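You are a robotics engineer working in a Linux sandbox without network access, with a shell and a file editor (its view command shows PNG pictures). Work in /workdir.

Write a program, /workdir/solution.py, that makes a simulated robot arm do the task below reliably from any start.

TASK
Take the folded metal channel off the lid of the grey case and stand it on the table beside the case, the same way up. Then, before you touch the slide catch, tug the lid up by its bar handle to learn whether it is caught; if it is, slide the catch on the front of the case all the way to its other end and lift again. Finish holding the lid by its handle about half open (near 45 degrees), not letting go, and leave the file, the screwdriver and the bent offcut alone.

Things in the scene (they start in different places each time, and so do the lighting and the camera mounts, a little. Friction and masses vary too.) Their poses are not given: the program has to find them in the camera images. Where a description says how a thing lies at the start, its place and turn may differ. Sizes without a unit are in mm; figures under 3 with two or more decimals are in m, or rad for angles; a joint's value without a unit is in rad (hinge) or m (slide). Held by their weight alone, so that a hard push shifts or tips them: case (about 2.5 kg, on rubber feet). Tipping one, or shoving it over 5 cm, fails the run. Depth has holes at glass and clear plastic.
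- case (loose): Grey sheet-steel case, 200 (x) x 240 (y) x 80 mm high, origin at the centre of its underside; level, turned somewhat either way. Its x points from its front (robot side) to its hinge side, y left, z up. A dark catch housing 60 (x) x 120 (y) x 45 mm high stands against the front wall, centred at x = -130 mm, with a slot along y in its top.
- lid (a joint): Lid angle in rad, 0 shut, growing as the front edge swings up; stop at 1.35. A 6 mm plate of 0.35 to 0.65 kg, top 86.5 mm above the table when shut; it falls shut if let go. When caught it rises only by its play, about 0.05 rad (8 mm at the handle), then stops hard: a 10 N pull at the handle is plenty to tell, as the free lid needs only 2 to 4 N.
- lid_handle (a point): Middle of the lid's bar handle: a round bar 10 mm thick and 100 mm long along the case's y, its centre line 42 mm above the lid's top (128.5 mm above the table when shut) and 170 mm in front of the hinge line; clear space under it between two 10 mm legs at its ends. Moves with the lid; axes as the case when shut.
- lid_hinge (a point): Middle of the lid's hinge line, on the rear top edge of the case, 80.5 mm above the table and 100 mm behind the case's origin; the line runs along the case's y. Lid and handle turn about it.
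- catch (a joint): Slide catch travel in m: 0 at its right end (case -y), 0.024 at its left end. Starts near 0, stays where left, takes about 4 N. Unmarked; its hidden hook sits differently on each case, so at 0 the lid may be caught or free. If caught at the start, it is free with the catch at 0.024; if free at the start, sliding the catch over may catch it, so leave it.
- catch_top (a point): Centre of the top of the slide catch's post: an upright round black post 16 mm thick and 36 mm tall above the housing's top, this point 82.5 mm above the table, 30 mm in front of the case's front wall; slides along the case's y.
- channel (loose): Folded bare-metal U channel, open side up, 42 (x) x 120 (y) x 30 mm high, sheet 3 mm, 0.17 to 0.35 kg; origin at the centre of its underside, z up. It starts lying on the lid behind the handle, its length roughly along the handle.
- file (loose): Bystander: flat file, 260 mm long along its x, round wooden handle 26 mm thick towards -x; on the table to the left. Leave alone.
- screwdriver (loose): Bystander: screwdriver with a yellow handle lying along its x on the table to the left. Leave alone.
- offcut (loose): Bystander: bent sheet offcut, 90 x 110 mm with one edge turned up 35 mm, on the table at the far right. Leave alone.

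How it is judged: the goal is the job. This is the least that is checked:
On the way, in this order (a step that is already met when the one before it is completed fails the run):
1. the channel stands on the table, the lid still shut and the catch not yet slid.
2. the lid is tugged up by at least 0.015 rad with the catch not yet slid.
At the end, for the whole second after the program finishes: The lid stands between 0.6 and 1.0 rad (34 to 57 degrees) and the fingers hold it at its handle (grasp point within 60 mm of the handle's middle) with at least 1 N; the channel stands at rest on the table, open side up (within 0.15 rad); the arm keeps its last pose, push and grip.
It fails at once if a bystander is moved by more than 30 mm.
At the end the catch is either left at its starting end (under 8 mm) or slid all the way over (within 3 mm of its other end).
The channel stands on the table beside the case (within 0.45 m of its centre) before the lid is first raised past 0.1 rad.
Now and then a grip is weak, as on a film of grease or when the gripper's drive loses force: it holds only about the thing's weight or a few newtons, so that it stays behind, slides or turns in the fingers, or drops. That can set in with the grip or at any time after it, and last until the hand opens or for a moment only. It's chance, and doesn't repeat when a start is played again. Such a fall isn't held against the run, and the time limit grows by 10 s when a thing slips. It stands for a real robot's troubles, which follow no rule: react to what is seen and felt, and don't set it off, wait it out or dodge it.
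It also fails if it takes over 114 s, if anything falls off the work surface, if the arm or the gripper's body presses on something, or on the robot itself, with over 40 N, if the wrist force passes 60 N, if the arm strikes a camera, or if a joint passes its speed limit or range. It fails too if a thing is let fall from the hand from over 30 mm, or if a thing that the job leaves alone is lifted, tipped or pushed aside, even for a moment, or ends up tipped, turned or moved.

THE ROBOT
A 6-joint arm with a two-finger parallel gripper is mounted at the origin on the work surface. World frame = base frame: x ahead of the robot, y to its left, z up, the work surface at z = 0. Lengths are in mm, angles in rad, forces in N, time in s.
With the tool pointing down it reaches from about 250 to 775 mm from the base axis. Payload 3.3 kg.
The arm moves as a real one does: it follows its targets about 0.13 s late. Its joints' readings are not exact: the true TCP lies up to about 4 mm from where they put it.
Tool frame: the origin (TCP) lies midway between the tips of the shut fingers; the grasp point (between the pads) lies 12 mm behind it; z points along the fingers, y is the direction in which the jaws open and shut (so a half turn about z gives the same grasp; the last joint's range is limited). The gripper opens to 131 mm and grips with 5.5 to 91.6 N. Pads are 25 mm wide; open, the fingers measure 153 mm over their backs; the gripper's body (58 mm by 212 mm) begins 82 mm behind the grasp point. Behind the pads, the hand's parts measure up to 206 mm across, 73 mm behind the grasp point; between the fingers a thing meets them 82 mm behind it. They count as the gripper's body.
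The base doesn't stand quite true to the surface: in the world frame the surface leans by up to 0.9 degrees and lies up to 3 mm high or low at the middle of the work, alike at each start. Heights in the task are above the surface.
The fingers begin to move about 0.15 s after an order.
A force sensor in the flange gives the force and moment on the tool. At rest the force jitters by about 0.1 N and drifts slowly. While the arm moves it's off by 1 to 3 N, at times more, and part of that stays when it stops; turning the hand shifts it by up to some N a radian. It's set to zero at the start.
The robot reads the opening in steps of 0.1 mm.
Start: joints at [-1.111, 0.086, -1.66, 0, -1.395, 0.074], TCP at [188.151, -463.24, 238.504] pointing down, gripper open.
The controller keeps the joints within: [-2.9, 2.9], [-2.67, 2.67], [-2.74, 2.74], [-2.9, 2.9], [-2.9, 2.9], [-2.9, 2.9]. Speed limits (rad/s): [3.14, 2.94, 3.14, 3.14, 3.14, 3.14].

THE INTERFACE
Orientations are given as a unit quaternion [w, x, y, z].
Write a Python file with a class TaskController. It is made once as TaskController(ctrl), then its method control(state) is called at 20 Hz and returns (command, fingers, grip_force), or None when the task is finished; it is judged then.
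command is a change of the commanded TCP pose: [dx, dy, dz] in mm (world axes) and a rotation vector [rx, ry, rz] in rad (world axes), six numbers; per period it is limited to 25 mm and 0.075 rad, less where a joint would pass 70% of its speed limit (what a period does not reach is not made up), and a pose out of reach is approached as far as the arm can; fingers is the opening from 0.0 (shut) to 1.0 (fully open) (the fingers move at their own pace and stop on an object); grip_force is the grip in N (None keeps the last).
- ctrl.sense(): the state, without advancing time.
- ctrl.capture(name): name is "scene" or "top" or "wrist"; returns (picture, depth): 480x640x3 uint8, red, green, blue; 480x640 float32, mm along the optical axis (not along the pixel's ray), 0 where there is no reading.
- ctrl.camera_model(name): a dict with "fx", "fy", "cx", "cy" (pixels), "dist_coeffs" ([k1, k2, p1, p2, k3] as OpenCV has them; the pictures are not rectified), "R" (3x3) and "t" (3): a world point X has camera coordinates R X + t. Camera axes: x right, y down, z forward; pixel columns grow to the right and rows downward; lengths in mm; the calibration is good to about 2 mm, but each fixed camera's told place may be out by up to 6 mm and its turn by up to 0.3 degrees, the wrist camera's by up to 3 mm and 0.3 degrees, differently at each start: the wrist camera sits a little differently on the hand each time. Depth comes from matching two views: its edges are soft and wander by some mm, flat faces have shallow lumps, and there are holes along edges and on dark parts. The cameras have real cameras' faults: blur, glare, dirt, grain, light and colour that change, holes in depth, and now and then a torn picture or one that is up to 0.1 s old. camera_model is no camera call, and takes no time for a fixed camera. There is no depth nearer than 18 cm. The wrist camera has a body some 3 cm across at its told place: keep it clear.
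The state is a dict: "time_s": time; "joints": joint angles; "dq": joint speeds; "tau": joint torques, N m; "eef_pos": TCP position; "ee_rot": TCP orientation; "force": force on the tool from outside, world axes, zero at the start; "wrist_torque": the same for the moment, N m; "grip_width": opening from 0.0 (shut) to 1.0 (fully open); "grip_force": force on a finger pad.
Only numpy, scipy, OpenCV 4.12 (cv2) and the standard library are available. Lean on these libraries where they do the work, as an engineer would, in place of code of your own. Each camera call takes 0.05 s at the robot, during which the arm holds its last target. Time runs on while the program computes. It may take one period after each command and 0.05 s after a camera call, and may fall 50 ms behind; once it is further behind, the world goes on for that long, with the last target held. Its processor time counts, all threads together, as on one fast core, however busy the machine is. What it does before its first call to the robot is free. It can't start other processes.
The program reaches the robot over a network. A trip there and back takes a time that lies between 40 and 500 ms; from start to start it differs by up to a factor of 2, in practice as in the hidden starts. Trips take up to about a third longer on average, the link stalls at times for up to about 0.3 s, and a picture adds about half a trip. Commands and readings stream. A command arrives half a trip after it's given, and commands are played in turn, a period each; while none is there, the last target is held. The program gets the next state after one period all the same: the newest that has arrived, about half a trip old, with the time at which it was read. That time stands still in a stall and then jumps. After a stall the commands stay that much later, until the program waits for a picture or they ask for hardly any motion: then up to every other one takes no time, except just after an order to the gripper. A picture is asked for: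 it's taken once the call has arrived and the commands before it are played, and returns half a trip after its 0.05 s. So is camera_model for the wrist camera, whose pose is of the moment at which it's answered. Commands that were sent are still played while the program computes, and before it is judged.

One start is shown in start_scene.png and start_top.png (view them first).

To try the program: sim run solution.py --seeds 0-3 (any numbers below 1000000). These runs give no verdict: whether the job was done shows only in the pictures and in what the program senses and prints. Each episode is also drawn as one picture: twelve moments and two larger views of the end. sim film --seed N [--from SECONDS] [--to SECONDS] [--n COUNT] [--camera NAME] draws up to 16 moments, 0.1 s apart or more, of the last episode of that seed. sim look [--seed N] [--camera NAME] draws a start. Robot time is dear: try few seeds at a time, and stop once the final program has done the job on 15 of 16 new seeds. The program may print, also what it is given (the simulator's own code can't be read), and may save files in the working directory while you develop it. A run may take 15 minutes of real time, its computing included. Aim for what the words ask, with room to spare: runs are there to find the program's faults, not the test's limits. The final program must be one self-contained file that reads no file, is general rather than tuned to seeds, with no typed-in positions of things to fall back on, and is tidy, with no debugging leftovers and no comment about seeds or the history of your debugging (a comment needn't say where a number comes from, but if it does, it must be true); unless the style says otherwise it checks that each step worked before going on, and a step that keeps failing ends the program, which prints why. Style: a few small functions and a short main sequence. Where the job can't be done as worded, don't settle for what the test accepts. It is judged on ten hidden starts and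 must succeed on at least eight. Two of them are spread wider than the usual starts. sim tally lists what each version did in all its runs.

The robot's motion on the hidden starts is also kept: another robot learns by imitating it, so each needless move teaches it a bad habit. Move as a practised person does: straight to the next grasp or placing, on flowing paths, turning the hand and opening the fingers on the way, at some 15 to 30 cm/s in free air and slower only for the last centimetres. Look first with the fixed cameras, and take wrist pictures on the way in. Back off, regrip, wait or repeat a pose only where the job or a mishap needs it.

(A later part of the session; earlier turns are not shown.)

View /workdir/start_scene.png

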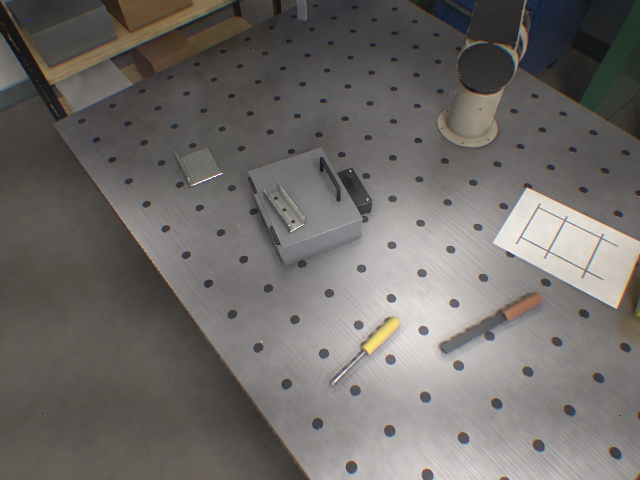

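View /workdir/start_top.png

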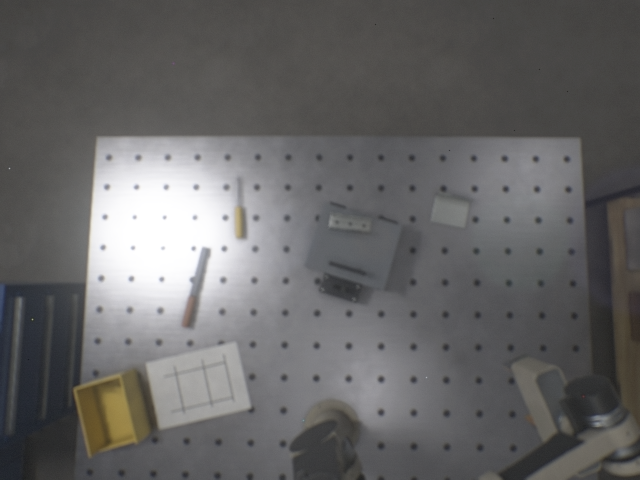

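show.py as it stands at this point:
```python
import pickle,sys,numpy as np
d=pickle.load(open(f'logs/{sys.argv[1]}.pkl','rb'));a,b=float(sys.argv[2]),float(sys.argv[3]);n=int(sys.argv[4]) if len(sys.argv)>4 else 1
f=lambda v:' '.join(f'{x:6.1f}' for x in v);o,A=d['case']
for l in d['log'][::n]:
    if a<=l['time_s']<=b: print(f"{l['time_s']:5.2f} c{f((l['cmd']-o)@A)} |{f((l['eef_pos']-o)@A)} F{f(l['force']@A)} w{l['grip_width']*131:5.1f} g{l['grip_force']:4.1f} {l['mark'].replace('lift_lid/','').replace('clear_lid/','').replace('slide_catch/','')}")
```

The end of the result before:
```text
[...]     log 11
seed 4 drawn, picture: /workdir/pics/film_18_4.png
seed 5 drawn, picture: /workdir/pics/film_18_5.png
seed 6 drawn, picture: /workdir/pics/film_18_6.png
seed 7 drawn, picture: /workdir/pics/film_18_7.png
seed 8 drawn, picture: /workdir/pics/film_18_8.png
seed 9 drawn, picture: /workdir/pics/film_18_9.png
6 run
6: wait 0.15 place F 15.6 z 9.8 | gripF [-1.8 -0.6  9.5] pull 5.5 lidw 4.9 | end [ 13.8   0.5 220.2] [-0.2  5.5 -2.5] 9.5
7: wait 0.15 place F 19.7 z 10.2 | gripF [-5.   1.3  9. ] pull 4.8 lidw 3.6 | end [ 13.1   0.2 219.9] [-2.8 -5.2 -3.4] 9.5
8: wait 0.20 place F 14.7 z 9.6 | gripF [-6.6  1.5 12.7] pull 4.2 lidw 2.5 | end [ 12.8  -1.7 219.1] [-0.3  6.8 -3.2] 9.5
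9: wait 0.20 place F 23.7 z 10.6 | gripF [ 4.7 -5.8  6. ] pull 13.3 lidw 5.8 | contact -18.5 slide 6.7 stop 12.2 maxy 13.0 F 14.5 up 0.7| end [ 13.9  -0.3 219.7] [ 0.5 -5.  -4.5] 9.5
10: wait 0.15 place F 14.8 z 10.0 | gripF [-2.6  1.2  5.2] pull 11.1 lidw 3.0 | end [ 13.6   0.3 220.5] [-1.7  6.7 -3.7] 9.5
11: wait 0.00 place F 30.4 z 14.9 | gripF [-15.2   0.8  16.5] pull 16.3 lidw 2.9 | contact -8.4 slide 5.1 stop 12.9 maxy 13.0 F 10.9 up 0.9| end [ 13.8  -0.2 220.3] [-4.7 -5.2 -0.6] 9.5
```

```bash
cd /workdir; python3 show.py 10 11 16 1 | cut -c1-110; echo; python3 show.py 11 4.8 14 2 | grep -v reach_h; echo;  python3 show.py 9 8 18 2 | grep -v reach_h
```

```text
11.02 c -69.8   -0.0  110.8 | -68.2   -3.7  148.0 F  -0.5    2.4    0.2 w 32.1 g 0.0 reach_handle/move
11.02 c -69.8   -0.1  109.9 | -68.2   -3.7  148.0 F  -0.5    2.4    0.2 w 32.1 g 0.0 reach_handle/move
11.02 c -69.7   -0.1  109.6 | -68.2   -3.7  148.0 F  -0.5    2.4    0.2 w 32.1 g 0.0 reach_handle/move
11.02 c -69.7   -0.1  109.5 | -68.2   -3.7  148.0 F  -0.5    2.4    0.2 w 32.1 g 0.0 reach_handle/move
11.26 c -69.7   -0.1  109.5 | -70.2   -1.1  122.2 F  -0.3    1.7   -0.6 w 32.1 g 0.0 pull_handle/close/wait
11.32 c -69.7   -0.1  109.5 | -70.6   -1.0  119.5 F  -0.7    1.0   -0.3 w 32.1 g 0.0 pull_handle/close/wait
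11.37 c -69.7   -0.1  109.5 | -70.4   -0.9  118.8 F  -0.6    0.9   -0.2 w 32.1 g 0.0 pull_handle/close/wait
11.41 c -69.7   -0.1  109.5 | -69.8   -0.7  118.6 F  -0.5    1.2    0.6 w 32.1 g 0.0 pull_handle/close/wait
11.47 c -69.7   -0.1  109.5 | -69.0   -0.5  117.2 F  -0.3    1.1    0.4 w 32.1 g 0.0 pull_handle/close/wait
11.51 c -69.7   -0.1  109.5 | -68.9   -0.4  116.0 F  -0.3    1.3    0.8 w 32.1 g 0.0 pull_handle/close/wait
11.54 c -69.7   -0.1  109.5 | -69.1   -0.4  114.5 F  -0.0    0.9    0.3 w 32.1 g 0.0 pull_handle/close/wait
11.62 c -69.7   -0.1  109.5 | -69.8   -0.4  111.5 F  -0.3    1.5   -0.4 w 32.1 g 0.0 pull_handle/close/wait
11.67 c -69.7   -0.1  109.5 | -70.0   -0.4  110.6 F  -0.1    1.3   -0.4 w 32.1 g 0.0 pull_handle/close/wait
11.71 c -69.7   -0.1  109.5 | -70.0   -0.4  110.1 F  -0.9    1.1   -0.0 w 32.1 g 0.0 pull_handle/close/wait
11.78 c -69.7   -0.1  109.5 | -69.9   -0.3  109.9 F  -0.6    1.2    0.7 w 27.0 g 0.0 pull_handle/close/wait
11.82 c -69.7   -0.1  109.5 | -69.8   -0.3  109.9 F  -0.8    1.0    0.2 w 19.2 g 0.0 pull_handle/close/wait
11.87 c -69.7   -0.1  109.8 | -70.3   -0.3  109.8 F -18.5    1.3    6.0 w 10.1 g 7.1 pull_handle/move
11.92 c -69.4   -0.1  110.7 | -70.0   -0.3  109.8 F  -2.6    1.2    5.2 w  9.8 g 7.0 pull_handle/move
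11.96 c -69.0   -0.1  111.9 | -70.0   -0.3  109.8 F  -2.6    1.2    5.6 w  9.8 g 7.0 pull_handle/move
12.03 c -68.7   -0.1  113.1 | -70.0   -0.3  109.8 F  -2.9    1.2    5.6 w  9.8 g 7.0 pull_handle/move
12.07 c -68.3   -0.1  114.3 | -70.0   -0.3  109.8 F  -2.7    1.3    5.8 w  9.8 g 7.0 pull_handle/move
12.12 c -68.0   -0.1  115.5 | -70.0   -0.3  109.8 F  -2.6    1.5    5.8 w  9.8 g 7.0 pull_handle/move
12.17 c -67.6   -0.1  116.7 | -70.0   -0.3  109.8 F  -2.8    1.0    5.8 w  9.8 g 7.0 pull_handle/move
12.21 c -67.3   -0.1  117.7 | -70.1   -0.3  109.8 F  -2.6    1.2    5.7 w  9.8 g 7.0 pull_handle/move
12.28 c -67.1   -0.1  118.4 | -70.0   -0.3  109.8 F  -2.9    0.9    5.8 w  9.8 g 7.0 pull_handle/move
12.32 c -66.9   -0.1  118.8 | -70.0   -0.3  109.8 F  -2.7    1.3    5.7 w  9.8 g 7.0 pull_handle/move
12.38 c -66.8   -0.1  119.1 | -70.1   -0.3  109.8 F  -2.5    1.1    5.8 w  9.8 g 7.0 pull_handle/move
12.41 c -66.7   -0.1  119.4 | -70.0   -0.3  109.8 F  -2.8    1.2    5.8 w  9.8 g 7.0 pull_handle/move
12.47 c -66.6   -0.1  119.7 | -70.1   -0.3  109.9 F  -0.5    0.8   -3.3 w  9.8 g 7.0 pull_handle/move
12.52 c -66.4   -0.1  120.1 | -69.9   -0.3  110.5 F   0.5    0.2   -4.3 w  9.8 g 7.0 pull_handle/move
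12.57 c -66.3   -0.1  120.4 | -69.6   -0.3  111.8 F   0.9   -0.6   -4.4 w  9.8 g 7.0 pull_handle/move
12.62 c -66.2   -0.1  120.7 | -69.1   -0.3  113.5 F  -0.5    0.0   -3.5 w  9.8 g 7.0 pull_handle/move
12.67 c -66.1   -0.1  121.1 | -68.7   -0.2  114.7 F  -1.6   -0.8   -3.0 w  9.8 g 7.0 pull_handle/move
12.72 c -65.9   -0.1  121.4 | -68.4   -0.2  115.7 F  -1.9   -1.0   -3.0 w  9.8 g 7.0 pull_handle/move
12.76 c -65.8   -0.1  121.7 | -68.2   -0.2  116.3 F  -2.0   -1.3   -2.8 w  9.8 g 7.0 pull_handle/move
12.82 c -65.7   -0.1  122.0 | -68.0   -0.2  117.0 F  -2.6   -1.8   -2.8 w  9.8 g 7.0 pull_handle/move
12.85 c -65.6   -0.1  122.4 | -67.9   -0.2  117.2 F  -3.0   -1.9   -2.9 w  9.8 g 7.0 pull_handle/move
12.92 c -65.4   -0.1  122.7 | -67.7   -0.2  117.9 F  -2.9   -1.8   -3.7 w  9.8 g 7.0 pull_handle/move
12.97 c -65.3   -0.1  123.0 | -67.5   -0.2  118.6 F  -3.1   -2.7   -3.1 w  9.8 g 7.0 pull_handle/move
13.02 c -65.2   -0.1  123.3 | -67.2   -0.2  119.3 F  -3.4   -3.5   -3.0 w  9.8 g 7.0 pull_handle/move
13.07 c -65.1   -0.1  123.7 | -67.0   -0.1  120.0 F  -3.7   -3.4   -2.6 w  9.8 g 7.0 pull_handle/move
13.12 c -65.0   -0.1  124.0 | -66.8   -0.1  120.6 F  -3.9   -3.3   -2.8 w  9.8 g 7.0 pull_handle/move
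13.17 c -64.8   -0.1  124.3 | -66.6   -0.1  121.0 F  -4.0   -3.3   -2.7 w  9.8 g 7.0 pull_handle/move
13.21 c -64.7   -0.1  124.7 | -66.6   -0.1  121.2 F  -4.7   -3.2   -2.9 w  9.8 g 7.0 pull_handle/move
13.28 c -64.6   -0.1  125.0 | -66.4   -0.1  121.7 F  -4.1   -3.4   -2.8 w  9.8 g 7.0 pull_handle/move
13.32 c -64.6   -0.1  125.1 | -66.3   -0.1  121.9 F  -4.1   -3.2   -2.8 w  9.8 g 7.0 pull_handle/move
13.38 c -64.4   -0.1  125.4 | -66.2   -0.1  122.3 F  -4.4   -3.5   -2.5 w  9.8 g 7.0 pull_handle/move
13.40 c -64.1   -0.1  126.2 | -66.1   -0.1  122.4 F  -4.3   -3.8   -2.6 w  9.8 g 7.0 pull_handle/move
13.45 c -63.5   -0.1  127.5 | -66.0   -0.1  122.7 F  -4.1   -3.9   -2.4 w  9.8 g 7.0 pull_handle/move
13.52 c -62.8   -0.1  129.2 | -65.9   -0.1  123.2 F  -4.1   -4.3   -2.4 w  9.8 g 7.0 pull_handle/move
13.57 c -62.0   -0.1  131.2 | -65.8   -0.1  123.5 F  -4.4   -4.0   -2.5 w  9.8 g 7.0 pull_handle/move
13.62 c -61.1   -0.1  133.3 | -65.6   -0.1  123.9 F  -4.1   -3.8   -1.9 w  9.8 g 7.0 pull_handle/move
13.67 c -60.2   -0.1  135.3 | -65.5   -0.1  124.2 F  -4.2   -3.9   -2.3 w  9.8 g 7.0 pull_handle/move
13.72 c -59.3   -0.1  137.4 | -65.4   -0.1  124.5 F  -4.5   -3.8   -2.6 w  9.8 g 7.0 pull_handle/move
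13.77 c -58.3   -0.1  139.7 | -65.2   -0.1  125.0 F  -4.3   -3.7   -2.3 w  9.8 g 7.0 pull_handle/move
13.81 c -57.1   -0.1  142.3 | -65.1   -0.1  125.5 F  -3.5   -3.9   -2.5 w  9.8 g 7.0 pull_handle/move
13.86 c -55.5   -0.1  145.5 | -64.7   -0.1  126.4 F  -4.1   -4.6   -2.3 w  9.8 g 7.0 pull_handle/move
13.92 c -53.5   -0.0  149.4 | -64.1   -0.1  128.0 F  -3.7   -4.3   -2.6 w  9.8 g 7.0 pull_handle/move
13.97 c -51.0   -0.0  153.7 | -63.4   -0.1  129.8 F  -4.6   -5.6   -2.1 w  9.8 g 7.0 pull_handle/move
14.02 c -48.2   -0.0  158.3 | -62.6   -0.0  131.8 F  -4.3   -4.4   -1.9 w  9.8 g 7.0 pull_handle/move
14.07 c -45.2   -0.0  163.0 | -61.6    0.1  133.9 F  -5.3   -4.0   -2.3 w  9.8 g 7.0 pull_handle/move
14.12 c -42.1   -0.0  167.5 | -60.6    0.2  136.1 F  -4.1   -4.2   -2.5 w  9.7 g 7.0 pull_handle/move
14.17 c -38.9   -0.0  171.9 | -59.5    0.4  138.5 F  -3.5   -5.1   -3.2 w  9.7 g 7.0 pull_handle/move
14.22 c -35.5   -0.0  176.3 | -58.2    0.5  141.2 F  -1.5   -5.3   -3.2 w  9.7 g 7.0 pull_handle/move
14.26 c -32.0   -0.0  180.5 | -56.8    0.6  144.0 F  -1.3   -5.3   -4.1 w  9.7 g 7.0 pull_handle/move
14.30 c -28.4   -0.0  184.6 | -55.1    0.7  147.3 F  -0.1   -4.6   -4.7 w  9.7 g 7.0 pull_handle/move
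14.38 c -24.7   -0.0  188.7 | -51.1    0.8  154.5 F   1.4   -3.6   -5.1 w  9.7 g 7.0 pull_handle/move
14.41 c -20.8   -0.0  192.6 | -49.2    0.9  157.8 F   1.9   -4.0   -6.0 w  9.7 g 7.0 pull_handle/move
14.47 c -16.8   -0.0  196.4 | -45.7    1.0  163.4 F   2.3   -3.3   -5.8 w  9.7 g 7.0 pull_handle/move
14.52 c -12.7   -0.0  200.0 | -42.5    1.0  168.0 F   2.6   -3.5   -6.5 w  9.7 g 7.0 pull_handle/move
14.57 c  -8.5   -0.0  203.6 | -38.8    1.1  173.2 F   1.9   -2.0   -6.9 w  9.7 g 7.0 pull_handle/move
14.62 c  -4.2   -0.0  207.0 | -35.5    1.1  177.5 F   2.9   -3.0   -7.8 w  9.7 g 7.0 pull_handle/move
14.67 c   0.2   -0.0  210.3 | -32.6    1.2  181.0 F   2.5   -2.4   -7.6 w  9.7 g 7.0 pull_handle/move
14.72 c   4.5   -0.0  213.3 | -29.1    1.3  185.2 F   3.6   -1.7   -8.6 w  9.7 g 7.0 pull_handle/move
14.75 c   8.3   -0.0  215.9 | -26.7    1.3  187.9 F   3.4   -1.0   -9.3 w  9.7 g 7.0 pull_handle/move
14.75 c  11.2   -0.0  217.8 | -26.7    1.3  187.9 F   3.4   -1.0   -9.3 w  9.7 g 7.0 pull_handle/move
14.87 c  13.0   -0.0  219.0 | -17.9    1.5  197.0 F   2.9   -0.6  -10.4 w  9.7 g 7.0 pull_handle/move
14.92 c  13.7   -0.0  219.5 | -13.9    1.6  200.7 F   3.1   -0.9   -9.6 w  9.7 g 7.0 pull_handle/move
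14.96 c  13.9   -0.0  219.6 | -10.5    1.6  203.6 F   3.3    0.2   -9.5 w  9.7 g 7.0 pull_handle/move
15.03 c  13.9   -0.0  219.6 |  -5.0    1.7  208.2 F   3.3   -0.6   -9.3 w  9.7 g 7.0 pull_handle/move
15.06 c  13.9   -0.0  219.6 |  -2.2    1.7  210.4 F   2.6    1.0  -10.0 w  9.7 g 7.0 pull_handle/wait
15.12 c  13.9   -0.0  219.6 |   2.7    1.7  214.1 F   3.6    1.1  -11.1 w  9.7 g 7.0 pull_handle/wait
15.17 c  13.9   -0.0  219.6 |   6.7    1.8  216.8 F   3.7    1.1  -11.0 w  9.7 g 7.0 pull_handle/wait
15.22 c  13.9   -0.0  219.6 |  10.0    1.8  218.8 F   3.0    2.0  -10.9 w  9.7 g 7.0 pull_handle/wait
15.27 c  13.9   -0.0  219.6 |  12.2    1.6  220.1 F   3.5    3.8  -10.5 w  9.7 g 7.0 pull_handle/wait
15.31 c  13.9   -0.0  219.6 |  13.3    1.4  220.5 F   2.2    3.1  -10.4 w  9.5 g14.0 pull_handle/wait
15.34 c  13.9   -0.0  219.6 |  13.6    1.4  220.6 F   1.2    4.4   -7.9 w  9.5 g14.0 pull_handle/wait
15.42 c  13.9   -0.0  219.6 |  13.6    1.3  220.5 F   0.6    5.3   -6.9 w  9.5 g14.0 pull_handle/wait
15.46 c  13.9   -0.0  219.6 |  13.6    1.3  220.6 F   0.2    5.3   -7.1 w  9.5 g14.0 pull_handle/wait
15.49 c  13.9   -0.0  219.6 |  13.6    1.2  220.5 F   0.3    5.3   -7.0 w  9.5 g14.0 pull_handle/wait
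15.55 c  13.9   -0.0  219.6 |  13.5    0.9  220.5 F   0.1    6.0   -6.5 w  9.5 g14.0 pull_handle/wait
15.61 c  13.9   -0.0  219.6 |  13.5    0.6  220.5 F  -0.6    6.0   -6.2 w  9.5 g14.0 pull_handle/wait
15.66 c  13.9   -0.0  219.6 |  13.5    0.5  220.5 F  -0.9    6.3   -5.2 w  9.5 g14.0 pull_handle/wait
15.71 c  13.9   -0.0  219.6 |  13.6    0.4  220.5 F  -1.2    6.3   -4.3 w  9.5 g14.0 pull_handle/wait
15.77 c  13.9   -0.0  219.6 |  13.6    0.3  220.5 F  -1.6    6.3   -4.3 w  9.5 g14.0 pull_handle/wait
15.81 c  13.9   -0.0  219.6 |  13.6    0.3  220.5 F  -1.6    6.6   -3.9 w  9.5 g14.0 pull_handle/wait
15.87 c  13.9   -0.0  219.6 |  13.6    0.3  220.5 F  -1.7    6.7   -3.7 w  9.5 g14.0 

 4.89 c  30.4   27.3   95.5 |  30.3   29.7  110.3 F   0.3    0.9    0.1 w 60.0 g 0.0 carry_channel/move
 4.99 c  30.4   27.3   95.5 |  30.4   28.7  102.8 F  -0.1   -0.4   -0.5 w 60.0 g 0.0 carry_channel/close/wait
 5.09 c  30.4   27.3   95.5 |  30.5   27.9   98.5 F   0.4   -0.3   -0.3 w 60.0 g 0.0 carry_channel/close/wait
 5.18 c  30.4   27.3   95.5 |  30.5   27.5   96.8 F  -0.4    0.0   -0.3 w 60.0 g 0.0 carry_channel/close/wait
 5.29 c  30.4   27.3   95.5 |  30.7   27.2   96.6 F  -0.2   -0.2   -0.0 w 60.0 g 0.0 carry_channel/close/wait
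 5.39 c  30.4   27.3   95.5 |  30.7   27.1   96.5 F   0.2   -0.1   -0.0 w 47.3 g 0.0 carry_channel/close/wait
 5.47 c  30.4   27.3   96.7 |  30.7   27.1   96.4 F  -0.4    0.5    1.8 w 42.0 g14.0 carry_channel/move
 5.59 c  30.3   27.3  102.7 |  30.7   27.1   96.4 F  -0.7   -0.1    1.9 w 42.0 g14.0 carry_channel/move
 5.69 c  30.2   29.7  112.5 |  30.7   27.1   96.4 F  -0.7    0.2    1.8 w 42.0 g14.0 carry_channel/move
 5.78 c  30.1   42.6  118.9 |  30.7   27.1   96.4 F  -0.3    0.1    2.4 w 42.0 g14.0 carry_channel/move
 5.89 c  30.2   67.0  120.5 |  29.0   27.2   96.7 F   0.6   -0.5   -5.6 w 42.0 g14.0 carry_channel/move
 5.99 c  30.2   94.9  120.5 |  26.3   27.9  102.7 F   0.2   -1.2   -4.7 w 42.0 g14.0 carry_channel/move
 6.08 c  30.2  122.9  120.5 |  28.4   35.0  112.4 F   0.9   -2.8   -2.9 w 42.0 g14.0 carry_channel/move
 6.17 c  30.3  150.9  120.5 |  31.1   52.1  119.0 F   0.1   -2.4   -3.7 w 42.0 g14.0 carry_channel/move
 6.29 c  30.2  178.7  120.4 |  33.0   82.2  122.1 F  -0.2   -0.5   -3.1 w 42.0 g14.0 carry_channel/move
 6.39 c  27.2  201.9  118.9 |  32.5  110.3  121.9 F  -1.6   -0.1   -5.2 w 42.0 g14.0 carry_channel/move
 6.47 c  16.5  213.2  113.6 |  32.4  133.7  121.8 F   1.3   -0.6   -3.6 w 42.0 g14.0 carry_channel/move
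 6.59 c  -0.3  215.0  105.3 |  31.3  166.1  121.8 F  -0.1    0.9   -3.6 w 42.0 g14.0 carry_channel/move
 6.69 c -18.2  215.0   96.4 |  28.8  190.5  121.4 F   0.8    1.2   -3.0 w 41.8 g14.0 carry_channel/move
 6.79 c -36.1  215.0   87.6 |  21.2  206.1  116.5 F   1.0    1.5   -4.1 w 41.8 g14.0 carry_channel/move
 6.88 c -54.0  215.0   78.7 |   9.2  211.3  109.8 F   0.5    0.7   -3.7 w 41.8 g14.0 carry_channel/move
 6.99 c -72.0  215.0   69.8 | -11.5  212.8  100.1 F  -1.4   -0.3   -3.0 w 41.8 g14.0 carry_channel/move
 7.09 c -89.9  215.0   61.0 | -29.3  212.9   91.7 F  -0.1   -1.3   -3.8 w 41.8 g14.0 carry_channel/move
 7.18 c-107.8  215.0   52.1 | -45.6  212.9   83.8 F  -0.0   -1.7   -3.3 w 41.8 g14.0 carry_channel/move
 7.29 c-124.9  214.9   43.3 | -64.9  213.0   74.2 F  -0.0   -2.2   -3.8 w 41.8 g14.0 carry_channel/move
 7.39 c-136.4  214.9   35.1 | -82.8  213.0   65.3 F  -1.1   -1.1   -2.3 w 41.8 g14.0 carry_channel/move
 7.48 c-140.0  215.0   27.7 | -99.2  213.1   57.2 F  -1.2   -1.2   -3.8 w 41.8 g14.0 carry_channel/move
 7.59 c-140.2  215.0   20.8 |-117.9  213.1   47.8 F  -2.1   -0.3   -4.2 w 41.8 g14.0 carry_channel/move
 7.69 c-140.1  215.0   15.0 |-131.3  213.1   39.6 F  -2.3   -1.2   -3.8 w 41.8 g14.0 carry_channel/move
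 7.78 c-140.0  215.0   11.0 |-137.1  213.4   32.8 F  -2.5   -0.7   -5.1 w 41.8 g14.0 carry_channel/move
 7.89 c-140.0  215.0    8.8 |-137.4  214.4   26.8 F  -0.4   -0.2   -4.1 w 41.8 g14.0 carry_channel/move
 7.99 c-140.0  215.0    8.1 |-137.7  214.7   20.0 F  -0.3   -0.4   -3.6 w 41.8 g14.0 carry_channel/move
 8.09 c-140.0  215.0    8.0 |-138.3  214.7   14.9 F  -4.6   -1.7   29.7 w 41.8 g14.1 carry_channel/release/wait
 8.18 c-140.0  215.0    8.0 |-138.3  214.8   13.5 F  -8.1   -2.1   30.1 w 42.0 g14.1 carry_channel/release/wait
 8.29 c-140.0  215.0    8.0 |-137.8  215.0   12.4 F  -7.7   -2.6   30.4 w 42.0 g14.1 carry_channel/release/wait
 8.37 c-140.0  215.0    8.0 |-137.6  215.0   12.2 F  -7.8   -2.3   30.0 w 42.0 g14.1 carry_channel/release/wait
10.59 c -69.8    0.0  109.5 | -70.2    0.5  118.3 F  -1.0   -0.9   -0.4 w 32.1 g 0.0 pull_handle/close/wait
10.69 c -69.8    0.0  109.5 | -70.0    0.3  113.1 F  -1.1   -1.2   -0.9 w 32.1 g 0.0 pull_handle/close/wait
10.79 c -69.8    0.0  109.5 | -69.9    0.0  110.9 F  -0.9   -0.8   -0.1 w 32.1 g 0.0 pull_handle/close/wait
10.88 c -69.8    0.0  109.5 | -69.7   -0.2  110.4 F  -0.7   -0.8    0.1 w 32.1 g 0.0 pull_handle/close/wait
10.99 c -69.8    0.0  109.5 | -69.5   -0.3  110.4 F  -0.2   -0.5    0.1 w 19.2 g 0.0 pull_handle/close/wait
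11.09 c -69.4    0.0  110.7 | -70.7   -0.3  110.0 F -15.2    0.8   16.5 w 11.0 g 7.1 pull_handle/move
11.19 c -68.7    0.0  113.1 | -70.8   -0.3  110.0 F -14.8    1.2   16.4 w 11.0 g 7.0 pull_handle/move
11.28 c -68.0    0.0  115.5 | -70.7   -0.3  110.0 F -14.5    1.3   16.4 w 11.0 g 7.0 pull_handle/move
11.39 c -67.3    0.0  117.7 | -71.4   -0.3  110.0 F -14.2   -2.0   15.6 w  9.8 g 7.0 pull_handle/move
11.48 c -66.9    0.0  118.8 | -71.5   -0.3  110.1 F  -8.4   -3.2    6.5 w  9.8 g 7.0 pull_handle/move
11.58 c -66.7    0.0  119.4 | -71.4   -0.2  110.8 F  -4.7   -2.9   -3.7 w  9.7 g 7.0 pull_handle/move
11.68 c -66.5    0.0  120.1 | -71.0   -0.3  112.5 F  -5.5   -0.3   -4.4 w  9.7 g 7.0 pull_handle/move
11.78 c -66.2    0.0  120.7 | -70.2   -0.3  114.9 F  -7.9    2.8   -2.5 w  9.8 g 7.0 pull_handle/move
11.89 c -66.0    0.0  121.4 | -69.9   -0.3  115.8 F  -7.8    2.3   -2.6 w  9.8 g 7.0 pull_handle/move
11.98 c -65.7    0.0  122.0 | -69.8   -0.4  116.3 F  -7.3    2.5   -2.8 w  9.8 g 7.0 pull_handle/move
12.09 c -65.5    0.0  122.7 | -69.6   -0.4  117.0 F  -8.1    2.9   -3.0 w  9.8 g 7.0 pull_handle/move
12.12 c -65.2    0.0  123.3 | -69.5   -0.4  117.1 F  -7.7    3.3   -3.2 w  9.8 g 7.0 pull_handle/move
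12.29 c -65.0    0.0  124.0 | -69.2   -0.4  118.2 F  -7.7    3.0   -4.7 w  9.8 g 7.0 pull_handle/move
12.38 c -64.7    0.0  124.7 | -69.2   -0.4  118.3 F  -6.8    2.6   -6.8 w  9.8 g 7.0 pull_handle/move
12.49 c -64.5    0.0  125.3 | -69.1   -0.3  118.6 F  -6.6    2.1   -9.8 w  9.8 g 7.0 pull_handle/move
12.58 c -65.2    0.0  123.2 | -69.1   -0.3  118.8 F  -5.7    1.5  -13.6 w  9.7 g 7.0 pull_handle/move
12.68 c -66.6    0.0  118.9 | -68.9   -0.4  119.2 F  -5.0    0.2  -16.3 w  9.7 g 7.0 pull_handle/move
12.79 c -68.1    0.0  114.7 | -68.4   -0.5  120.4 F  -6.3   -0.3  -16.1 w  9.7 g 7.0 pull_handle/move
12.89 c -69.3    0.0  110.9 | -67.5   -0.6  121.2 F  -4.7   -0.3  -15.2 w  9.7 g 7.0 pull_handle/move
12.98 c -69.5    0.0  110.4 | -67.5   -0.6  121.2 F  -5.1   -0.3  -15.4 w  9.7 g 7.0 pull_handle/move
13.09 c -69.5    0.0  110.4 | -67.3   -0.7  120.0 F -10.4    0.1   -0.5 w  9.8 g 7.0 pull_handle/release/wait
13.18 c -69.5    0.0  110.4 | -68.2   -0.6  117.2 F -11.3   -4.6   -0.4 w  9.8 g 7.0 pull_handle/release/wait
13.29 c -69.5    0.0  110.4 | -69.1   -0.6  114.1 F  -9.5   -5.3   -1.6 w  9.8 g 7.0 pull_handle/release/wait
13.38 c -69.5    0.0  110.4 | -69.2   -0.6  113.3 F  -6.9   -5.2   -3.2 w 10.0 g 2.7 pull_handle/release/wait
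13.48 c -69.5    0.0  112.4 | -66.9   -0.9  113.3 F  -0.5   -0.2   -0.7 w 26.4 g 0.0 push_post/move
13.57 c -69.5    0.0  122.4 | -67.1   -0.9  113.2 F  -0.5   -0.5   -0.4 w 31.2 g 0.0 push_post/move
13.68 c -70.8   -0.7  138.8 | -68.1   -0.7  112.4 F  -0.3   -0.9   -0.5 w 31.9 g 0.0 push_post/move
13.78 c -78.0   -5.3  149.6 | -68.6   -0.6  111.9 F  -0.2   -0.9   -0.3 w 31.9 g 0.0 push_post/move
13.89 c -92.3  -14.3  151.5 | -71.0   -0.2  115.0 F  -0.9   -1.0   -1.8 w 32.1 g 0.0 push_post/move
13.99 c-109.0  -24.7  150.0 | -72.4    0.0  128.1 F  -0.3    0.3   -0.9 w 32.1 g 0.0 push_post/move

 8.07 c -10.0 -215.0    8.2 |  -8.7 -216.9   29.9 F   0.9   -2.3   -1.4 w 42.0 g14.0 carry_channel/move
 8.18 c -10.0 -215.0    8.0 |  -8.7 -216.5   22.1 F   1.2   -2.7   -2.5 w 42.0 g14.0 carry_channel/move
 8.28 c -10.0 -215.0    8.0 |  -9.1 -216.0   16.0 F   2.0   -2.6   -2.2 w 42.0 g14.0 carry_channel/wait
 8.38 c -10.0 -215.0    8.0 |  -9.5 -215.6   11.9 F   1.8   -2.5   -2.9 w 42.0 g14.0 carry_channel/wait
 8.47 c -10.0 -215.0    8.0 |  -9.5 -215.4   10.5 F  -1.8   -3.9   23.7 w 42.0 g14.0 carry_channel/release/wait
 8.57 c -10.0 -215.0    8.0 |  -9.3 -215.3   10.5 F  -1.2   -4.5   23.5 w 42.0 g14.1 carry_channel/release/wait
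 8.68 c -10.0 -215.0    8.0 |  -9.2 -215.2   10.5 F  -1.2   -4.3   22.4 w 42.0 g14.1 carry_channel/release/wait
 8.77 c -10.0 -215.0    8.0 |  -9.1 -215.2   10.5 F  -1.1   -4.8   22.2 w 42.0 g14.1 carry_channel/release/wait
11.07 c -69.8    0.1  109.5 | -69.5   -0.7  123.4 F   1.4   -1.8   -0.6 w 32.1 g 0.0 pull_handle/close/wait
11.18 c -69.8    0.1  109.5 | -69.6   -0.8  115.6 F   1.3   -2.1   -0.1 w 32.1 g 0.0 pull_handle/close/wait
11.28 c -69.8    0.1  109.5 | -69.4   -0.7  111.9 F   1.8   -2.4    0.3 w 32.1 g 0.0 pull_handle/close/wait
11.37 c -69.8    0.1  109.5 | -69.4   -0.4  110.6 F   1.8   -2.5   -0.2 w 32.1 g 0.0 pull_handle/close/wait
11.37 c -69.8    0.1  109.5 | -69.4   -0.4  110.6 F   1.8   -2.5   -0.2 w 32.1 g 0.0 pull_handle/close/wait
11.37 c -69.8    0.1  109.5 | -69.4   -0.4  110.6 F   1.8   -2.5   -0.2 w 32.1 g 0.0 pull_handle/close/wait
11.68 c -69.5    0.1  110.7 | -69.8    0.4  110.3 F   4.7   -5.8    6.0 w  9.7 g 7.0 pull_handle/move
11.78 c -68.8    0.1  113.1 | -69.9    0.3  110.2 F   4.4   -5.7    6.0 w  9.7 g 7.0 pull_handle/move
11.86 c -68.0    0.1  115.5 | -69.9    0.3  110.2 F   4.5   -5.7    5.9 w  9.7 g 7.0 pull_handle/move
11.93 c -67.4    0.1  117.7 | -69.9    0.4  110.2 F   4.8   -5.5    5.9 w  9.7 g 7.0 pull_handle/move
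12.07 c -67.0    0.1  118.8 | -69.8    0.4  110.3 F   4.6   -5.6    5.9 w  9.7 g 7.0 pull_handle/move
12.14 c -66.8    0.1  119.4 | -69.9    0.4  110.3 F   4.4   -5.8    5.8 w  9.7 g 7.0 pull_handle/move
12.27 c -66.5    0.1  120.1 | -69.9    0.4  110.2 F   4.4   -6.0    5.1 w  9.7 g 7.0 pull_handle/move
12.38 c -66.3    0.1  120.7 | -69.8    0.4  111.1 F   7.2   -3.8   -5.7 w  9.7 g 7.0 pull_handle/move
12.47 c -66.0    0.1  121.4 | -69.7    0.5  112.8 F   7.1   -5.7   -5.5 w  9.7 g 7.0 pull_handle/move
12.57 c -65.8    0.1  122.0 | -69.6    0.6  113.9 F   6.9   -5.3   -5.8 w  9.7 g 7.0 pull_handle/move
12.68 c -65.5    0.1  122.7 | -69.5    0.7  114.6 F   7.0   -4.7   -5.8 w  9.7 g 7.0 pull_handle/move
12.74 c -65.3    0.1  123.3 | -69.5    0.7  115.0 F   6.8   -4.8   -5.7 w  9.7 g 7.0 pull_handle/move
12.85 c -65.0    0.1  124.0 | -69.3    0.7  115.6 F   5.8   -4.2   -5.8 w  9.7 g 7.0 pull_handle/move
12.96 c -64.8    0.1  124.7 | -68.9    0.7  116.8 F   2.3   -1.8   -4.1 w  9.7 g 7.0 pull_handle/move
13.07 c -64.5    0.1  125.3 | -68.3    0.6  118.7 F  -1.4    0.9  -10.2 w  9.7 g 7.0 pull_handle/move
13.17 c -65.3    0.1  123.2 | -67.9    0.1  119.5 F  -1.5    0.1  -12.3 w  9.7 g 7.0 pull_handle/move
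13.27 c -66.7    0.1  118.9 | -67.4   -0.5  120.9 F  -2.0   -1.6  -13.2 w  9.7 g 7.0 pull_handle/move
13.38 c -68.1    0.1  114.7 | -66.4   -0.6  122.5 F  -1.9   -3.2  -12.7 w  9.7 g 7.0 pull_handle/move
13.47 c -69.4    0.1  110.9 | -65.7   -0.4  123.8 F  -1.9   -2.9  -12.9 w  9.7 g 7.0 pull_handle/move
13.58 c -69.6    0.1  110.4 | -65.0   -0.2  124.9 F  -1.7   -3.3  -12.6 w  9.7 g 7.0 pull_handle/move
13.67 c -69.6    0.1  110.4 | -65.0   -0.2  125.0 F  -1.2   -3.1  -12.7 w  9.7 g 7.0 pull_handle/release/wait
13.77 c -69.6    0.1  110.4 | -64.9   -0.1  124.5 F  -3.9   -5.1   -4.2 w  9.8 g 7.0 pull_handle/release/wait
13.87 c -69.6    0.1  110.4 | -64.9    0.0  121.9 F  -5.9   -2.2   -1.2 w  9.8 g 7.0 pull_handle/release/wait
13.97 c -69.6    0.1  110.4 | -65.5   -0.0  118.7 F  -4.9   -1.3   -1.7 w  9.8 g 7.0 pull_handle/release/wait
14.07 c -69.6    0.1  110.4 | -66.0   -0.0  117.1 F  -3.9   -2.0   -1.5 w  9.8 g 7.0 pull_handle/release/wait
14.18 c -69.6    0.1  112.4 | -64.9    0.5  117.0 F   2.2   -2.8    0.4 w 19.2 g 0.0 push_post/move
14.27 c -69.6    0.1  122.4 | -65.1    0.5  116.5 F   1.4   -2.8    0.1 w 30.0 g 0.0 push_post/move
14.38 c -70.8   -0.7  138.8 | -66.7    0.1  114.7 F   2.2   -2.4   -0.3 w 31.8 g 0.0 push_post/move
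14.45 c -77.9   -5.5  149.7 | -67.6   -0.0  113.4 F   1.8   -2.4   -1.0 w 31.9 g 0.0 push_post/move
14.56 c -92.0  -14.9  151.5 | -68.4   -0.1  112.1 F   1.8   -2.3   -0.6 w 32.1 g 0.0 push_post/move
14.67 c-108.3  -25.9  150.1 | -68.9   -0.1  112.1 F   2.2   -1.7   -0.5 w 32.1 g 0.0 push_post/move
14.78 c-122.1  -35.1  145.7 | -71.6   -2.8  118.4 F   1.0   -2.8   -1.7 w 32.1 g 0.0 push_post/move
14.88 c-128.9  -39.6  133.3 | -72.4   -2.7  136.1 F   2.2   -1.1    1.1 w 32.1 g 0.0 push_post/move
14.96 c-130.0  -40.4  114.7 | -75.5   -3.7  147.6 F   3.8   -1.9    2.2 w 32.1 g 0.0 push_post/move
15.07 c-130.0  -40.4   97.5 | -88.2  -11.7  154.2 F   3.8   -1.4    1.5 w 24.0 g 0.0 push_post/move
15.17 c-130.0  -40.4   85.0 |-105.5  -24.1  153.1 F   1.0   -1.4   -0.4 w  5.2 g 0.0 push_post/move
15.22 c-130.0  -40.4   77.0 |-112.8  -29.0  151.5 F   2.0   -2.0    0.8 w  1.8 g 0.0 push_post/move
15.38 c-130.0  -40.4   73.5 |-126.0  -37.5  136.8 F   1.4   -2.1    0.2 w  0.5 g 0.0 push_post/move
15.47 c-130.0  -40.4   73.0 |-127.7  -38.4  123.2 F   1.1   -1.7    0.1 w  0.5 g 0.0 push_post/move
15.57 c-130.0  -38.7   72.6 |-128.2  -38.8  105.5 F   1.1   -3.7   -0.6 w  0.5 g 0.0 push_post/move
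15.66 c-130.0  -35.2   71.9 |-128.5  -39.1   93.8 F   1.4   -3.7    0.0 w  0.5 g 0.0 push_post/move
15.78 c-130.0  -31.8   71.1 |-129.0  -39.8   81.6 F   2.8   -1.7   -0.6 w  0.5 g 0.0 push_post/move
15.88 c-130.0  -28.4   70.3 |-129.4  -40.3   76.3 F   1.6   -2.1   -0.2 w  0.5 g 0.0 push_post/move
15.97 c-130.0  -25.0   69.6 |-129.6  -39.7   74.4 F   1.5   -2.7    0.7 w  0.5 g 0.0 push_post/move
16.05 c-130.0  -21.6   68.8 |-130.6  -39.0   72.7 F   1.3   -3.5    0.7 w  0.5 g 0.0 push_post/move
16.17 c-130.0  -18.2   68.0 |-131.2  -35.8   70.8 F   0.4   -2.9    0.7 w  0.5 g 0.0 push_post/move
16.27 c-130.0  -14.7   67.3 |-130.4  -31.3   70.5 F   0.9   -6.4    0.9 w  0.5 g 2.1 push_post/move
16.38 c-130.0  -11.3   66.5 |-130.2  -27.8   70.0 F   0.2   -7.0    3.7 w  0.5 g 2.0 push_post/move
16.48 c-130.0   -9.0   66.0 |-130.0  -23.9   69.4 F   1.3   -6.6    4.2 w  0.5 g 2.0 push_post/move
16.56 c-130.0   -8.6   65.9 |-129.9  -21.2   69.0 F   1.3   -6.8    4.1 w  0.5 g 2.0 push_post/move
16.64 c-130.0   -8.2   65.8 |-129.8  -18.0   68.4 F   1.3   -6.2    4.2 w  0.5 g 2.0 push_post/move
16.77 c-130.0   -7.9   65.7 |-129.7  -13.3   67.4 F   1.9   -6.5    3.4 w  0.5 g 2.0 push_post/move
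16.88 c-130.0   -7.6   65.5 |-129.7  -10.2   66.6 F   2.2   -6.3    3.7 w  0.5 g 2.0 push_post/move
16.98 c-130.0   -7.2   65.4 |-129.8   -9.1   66.3 F   2.0   -6.8    3.7 w  0.5 g 2.0 push_post/move
17.04 c-130.0   -6.9   65.3 |-129.7   -8.7   66.2 F   2.1   -6.9    3.9 w  0.5 g 2.0 push_post/move
17.18 c-130.0   -6.6   65.2 |-129.8   -8.3   66.2 F   1.8   -8.0    4.6 w  0.5 g 2.6 push_post/move
```

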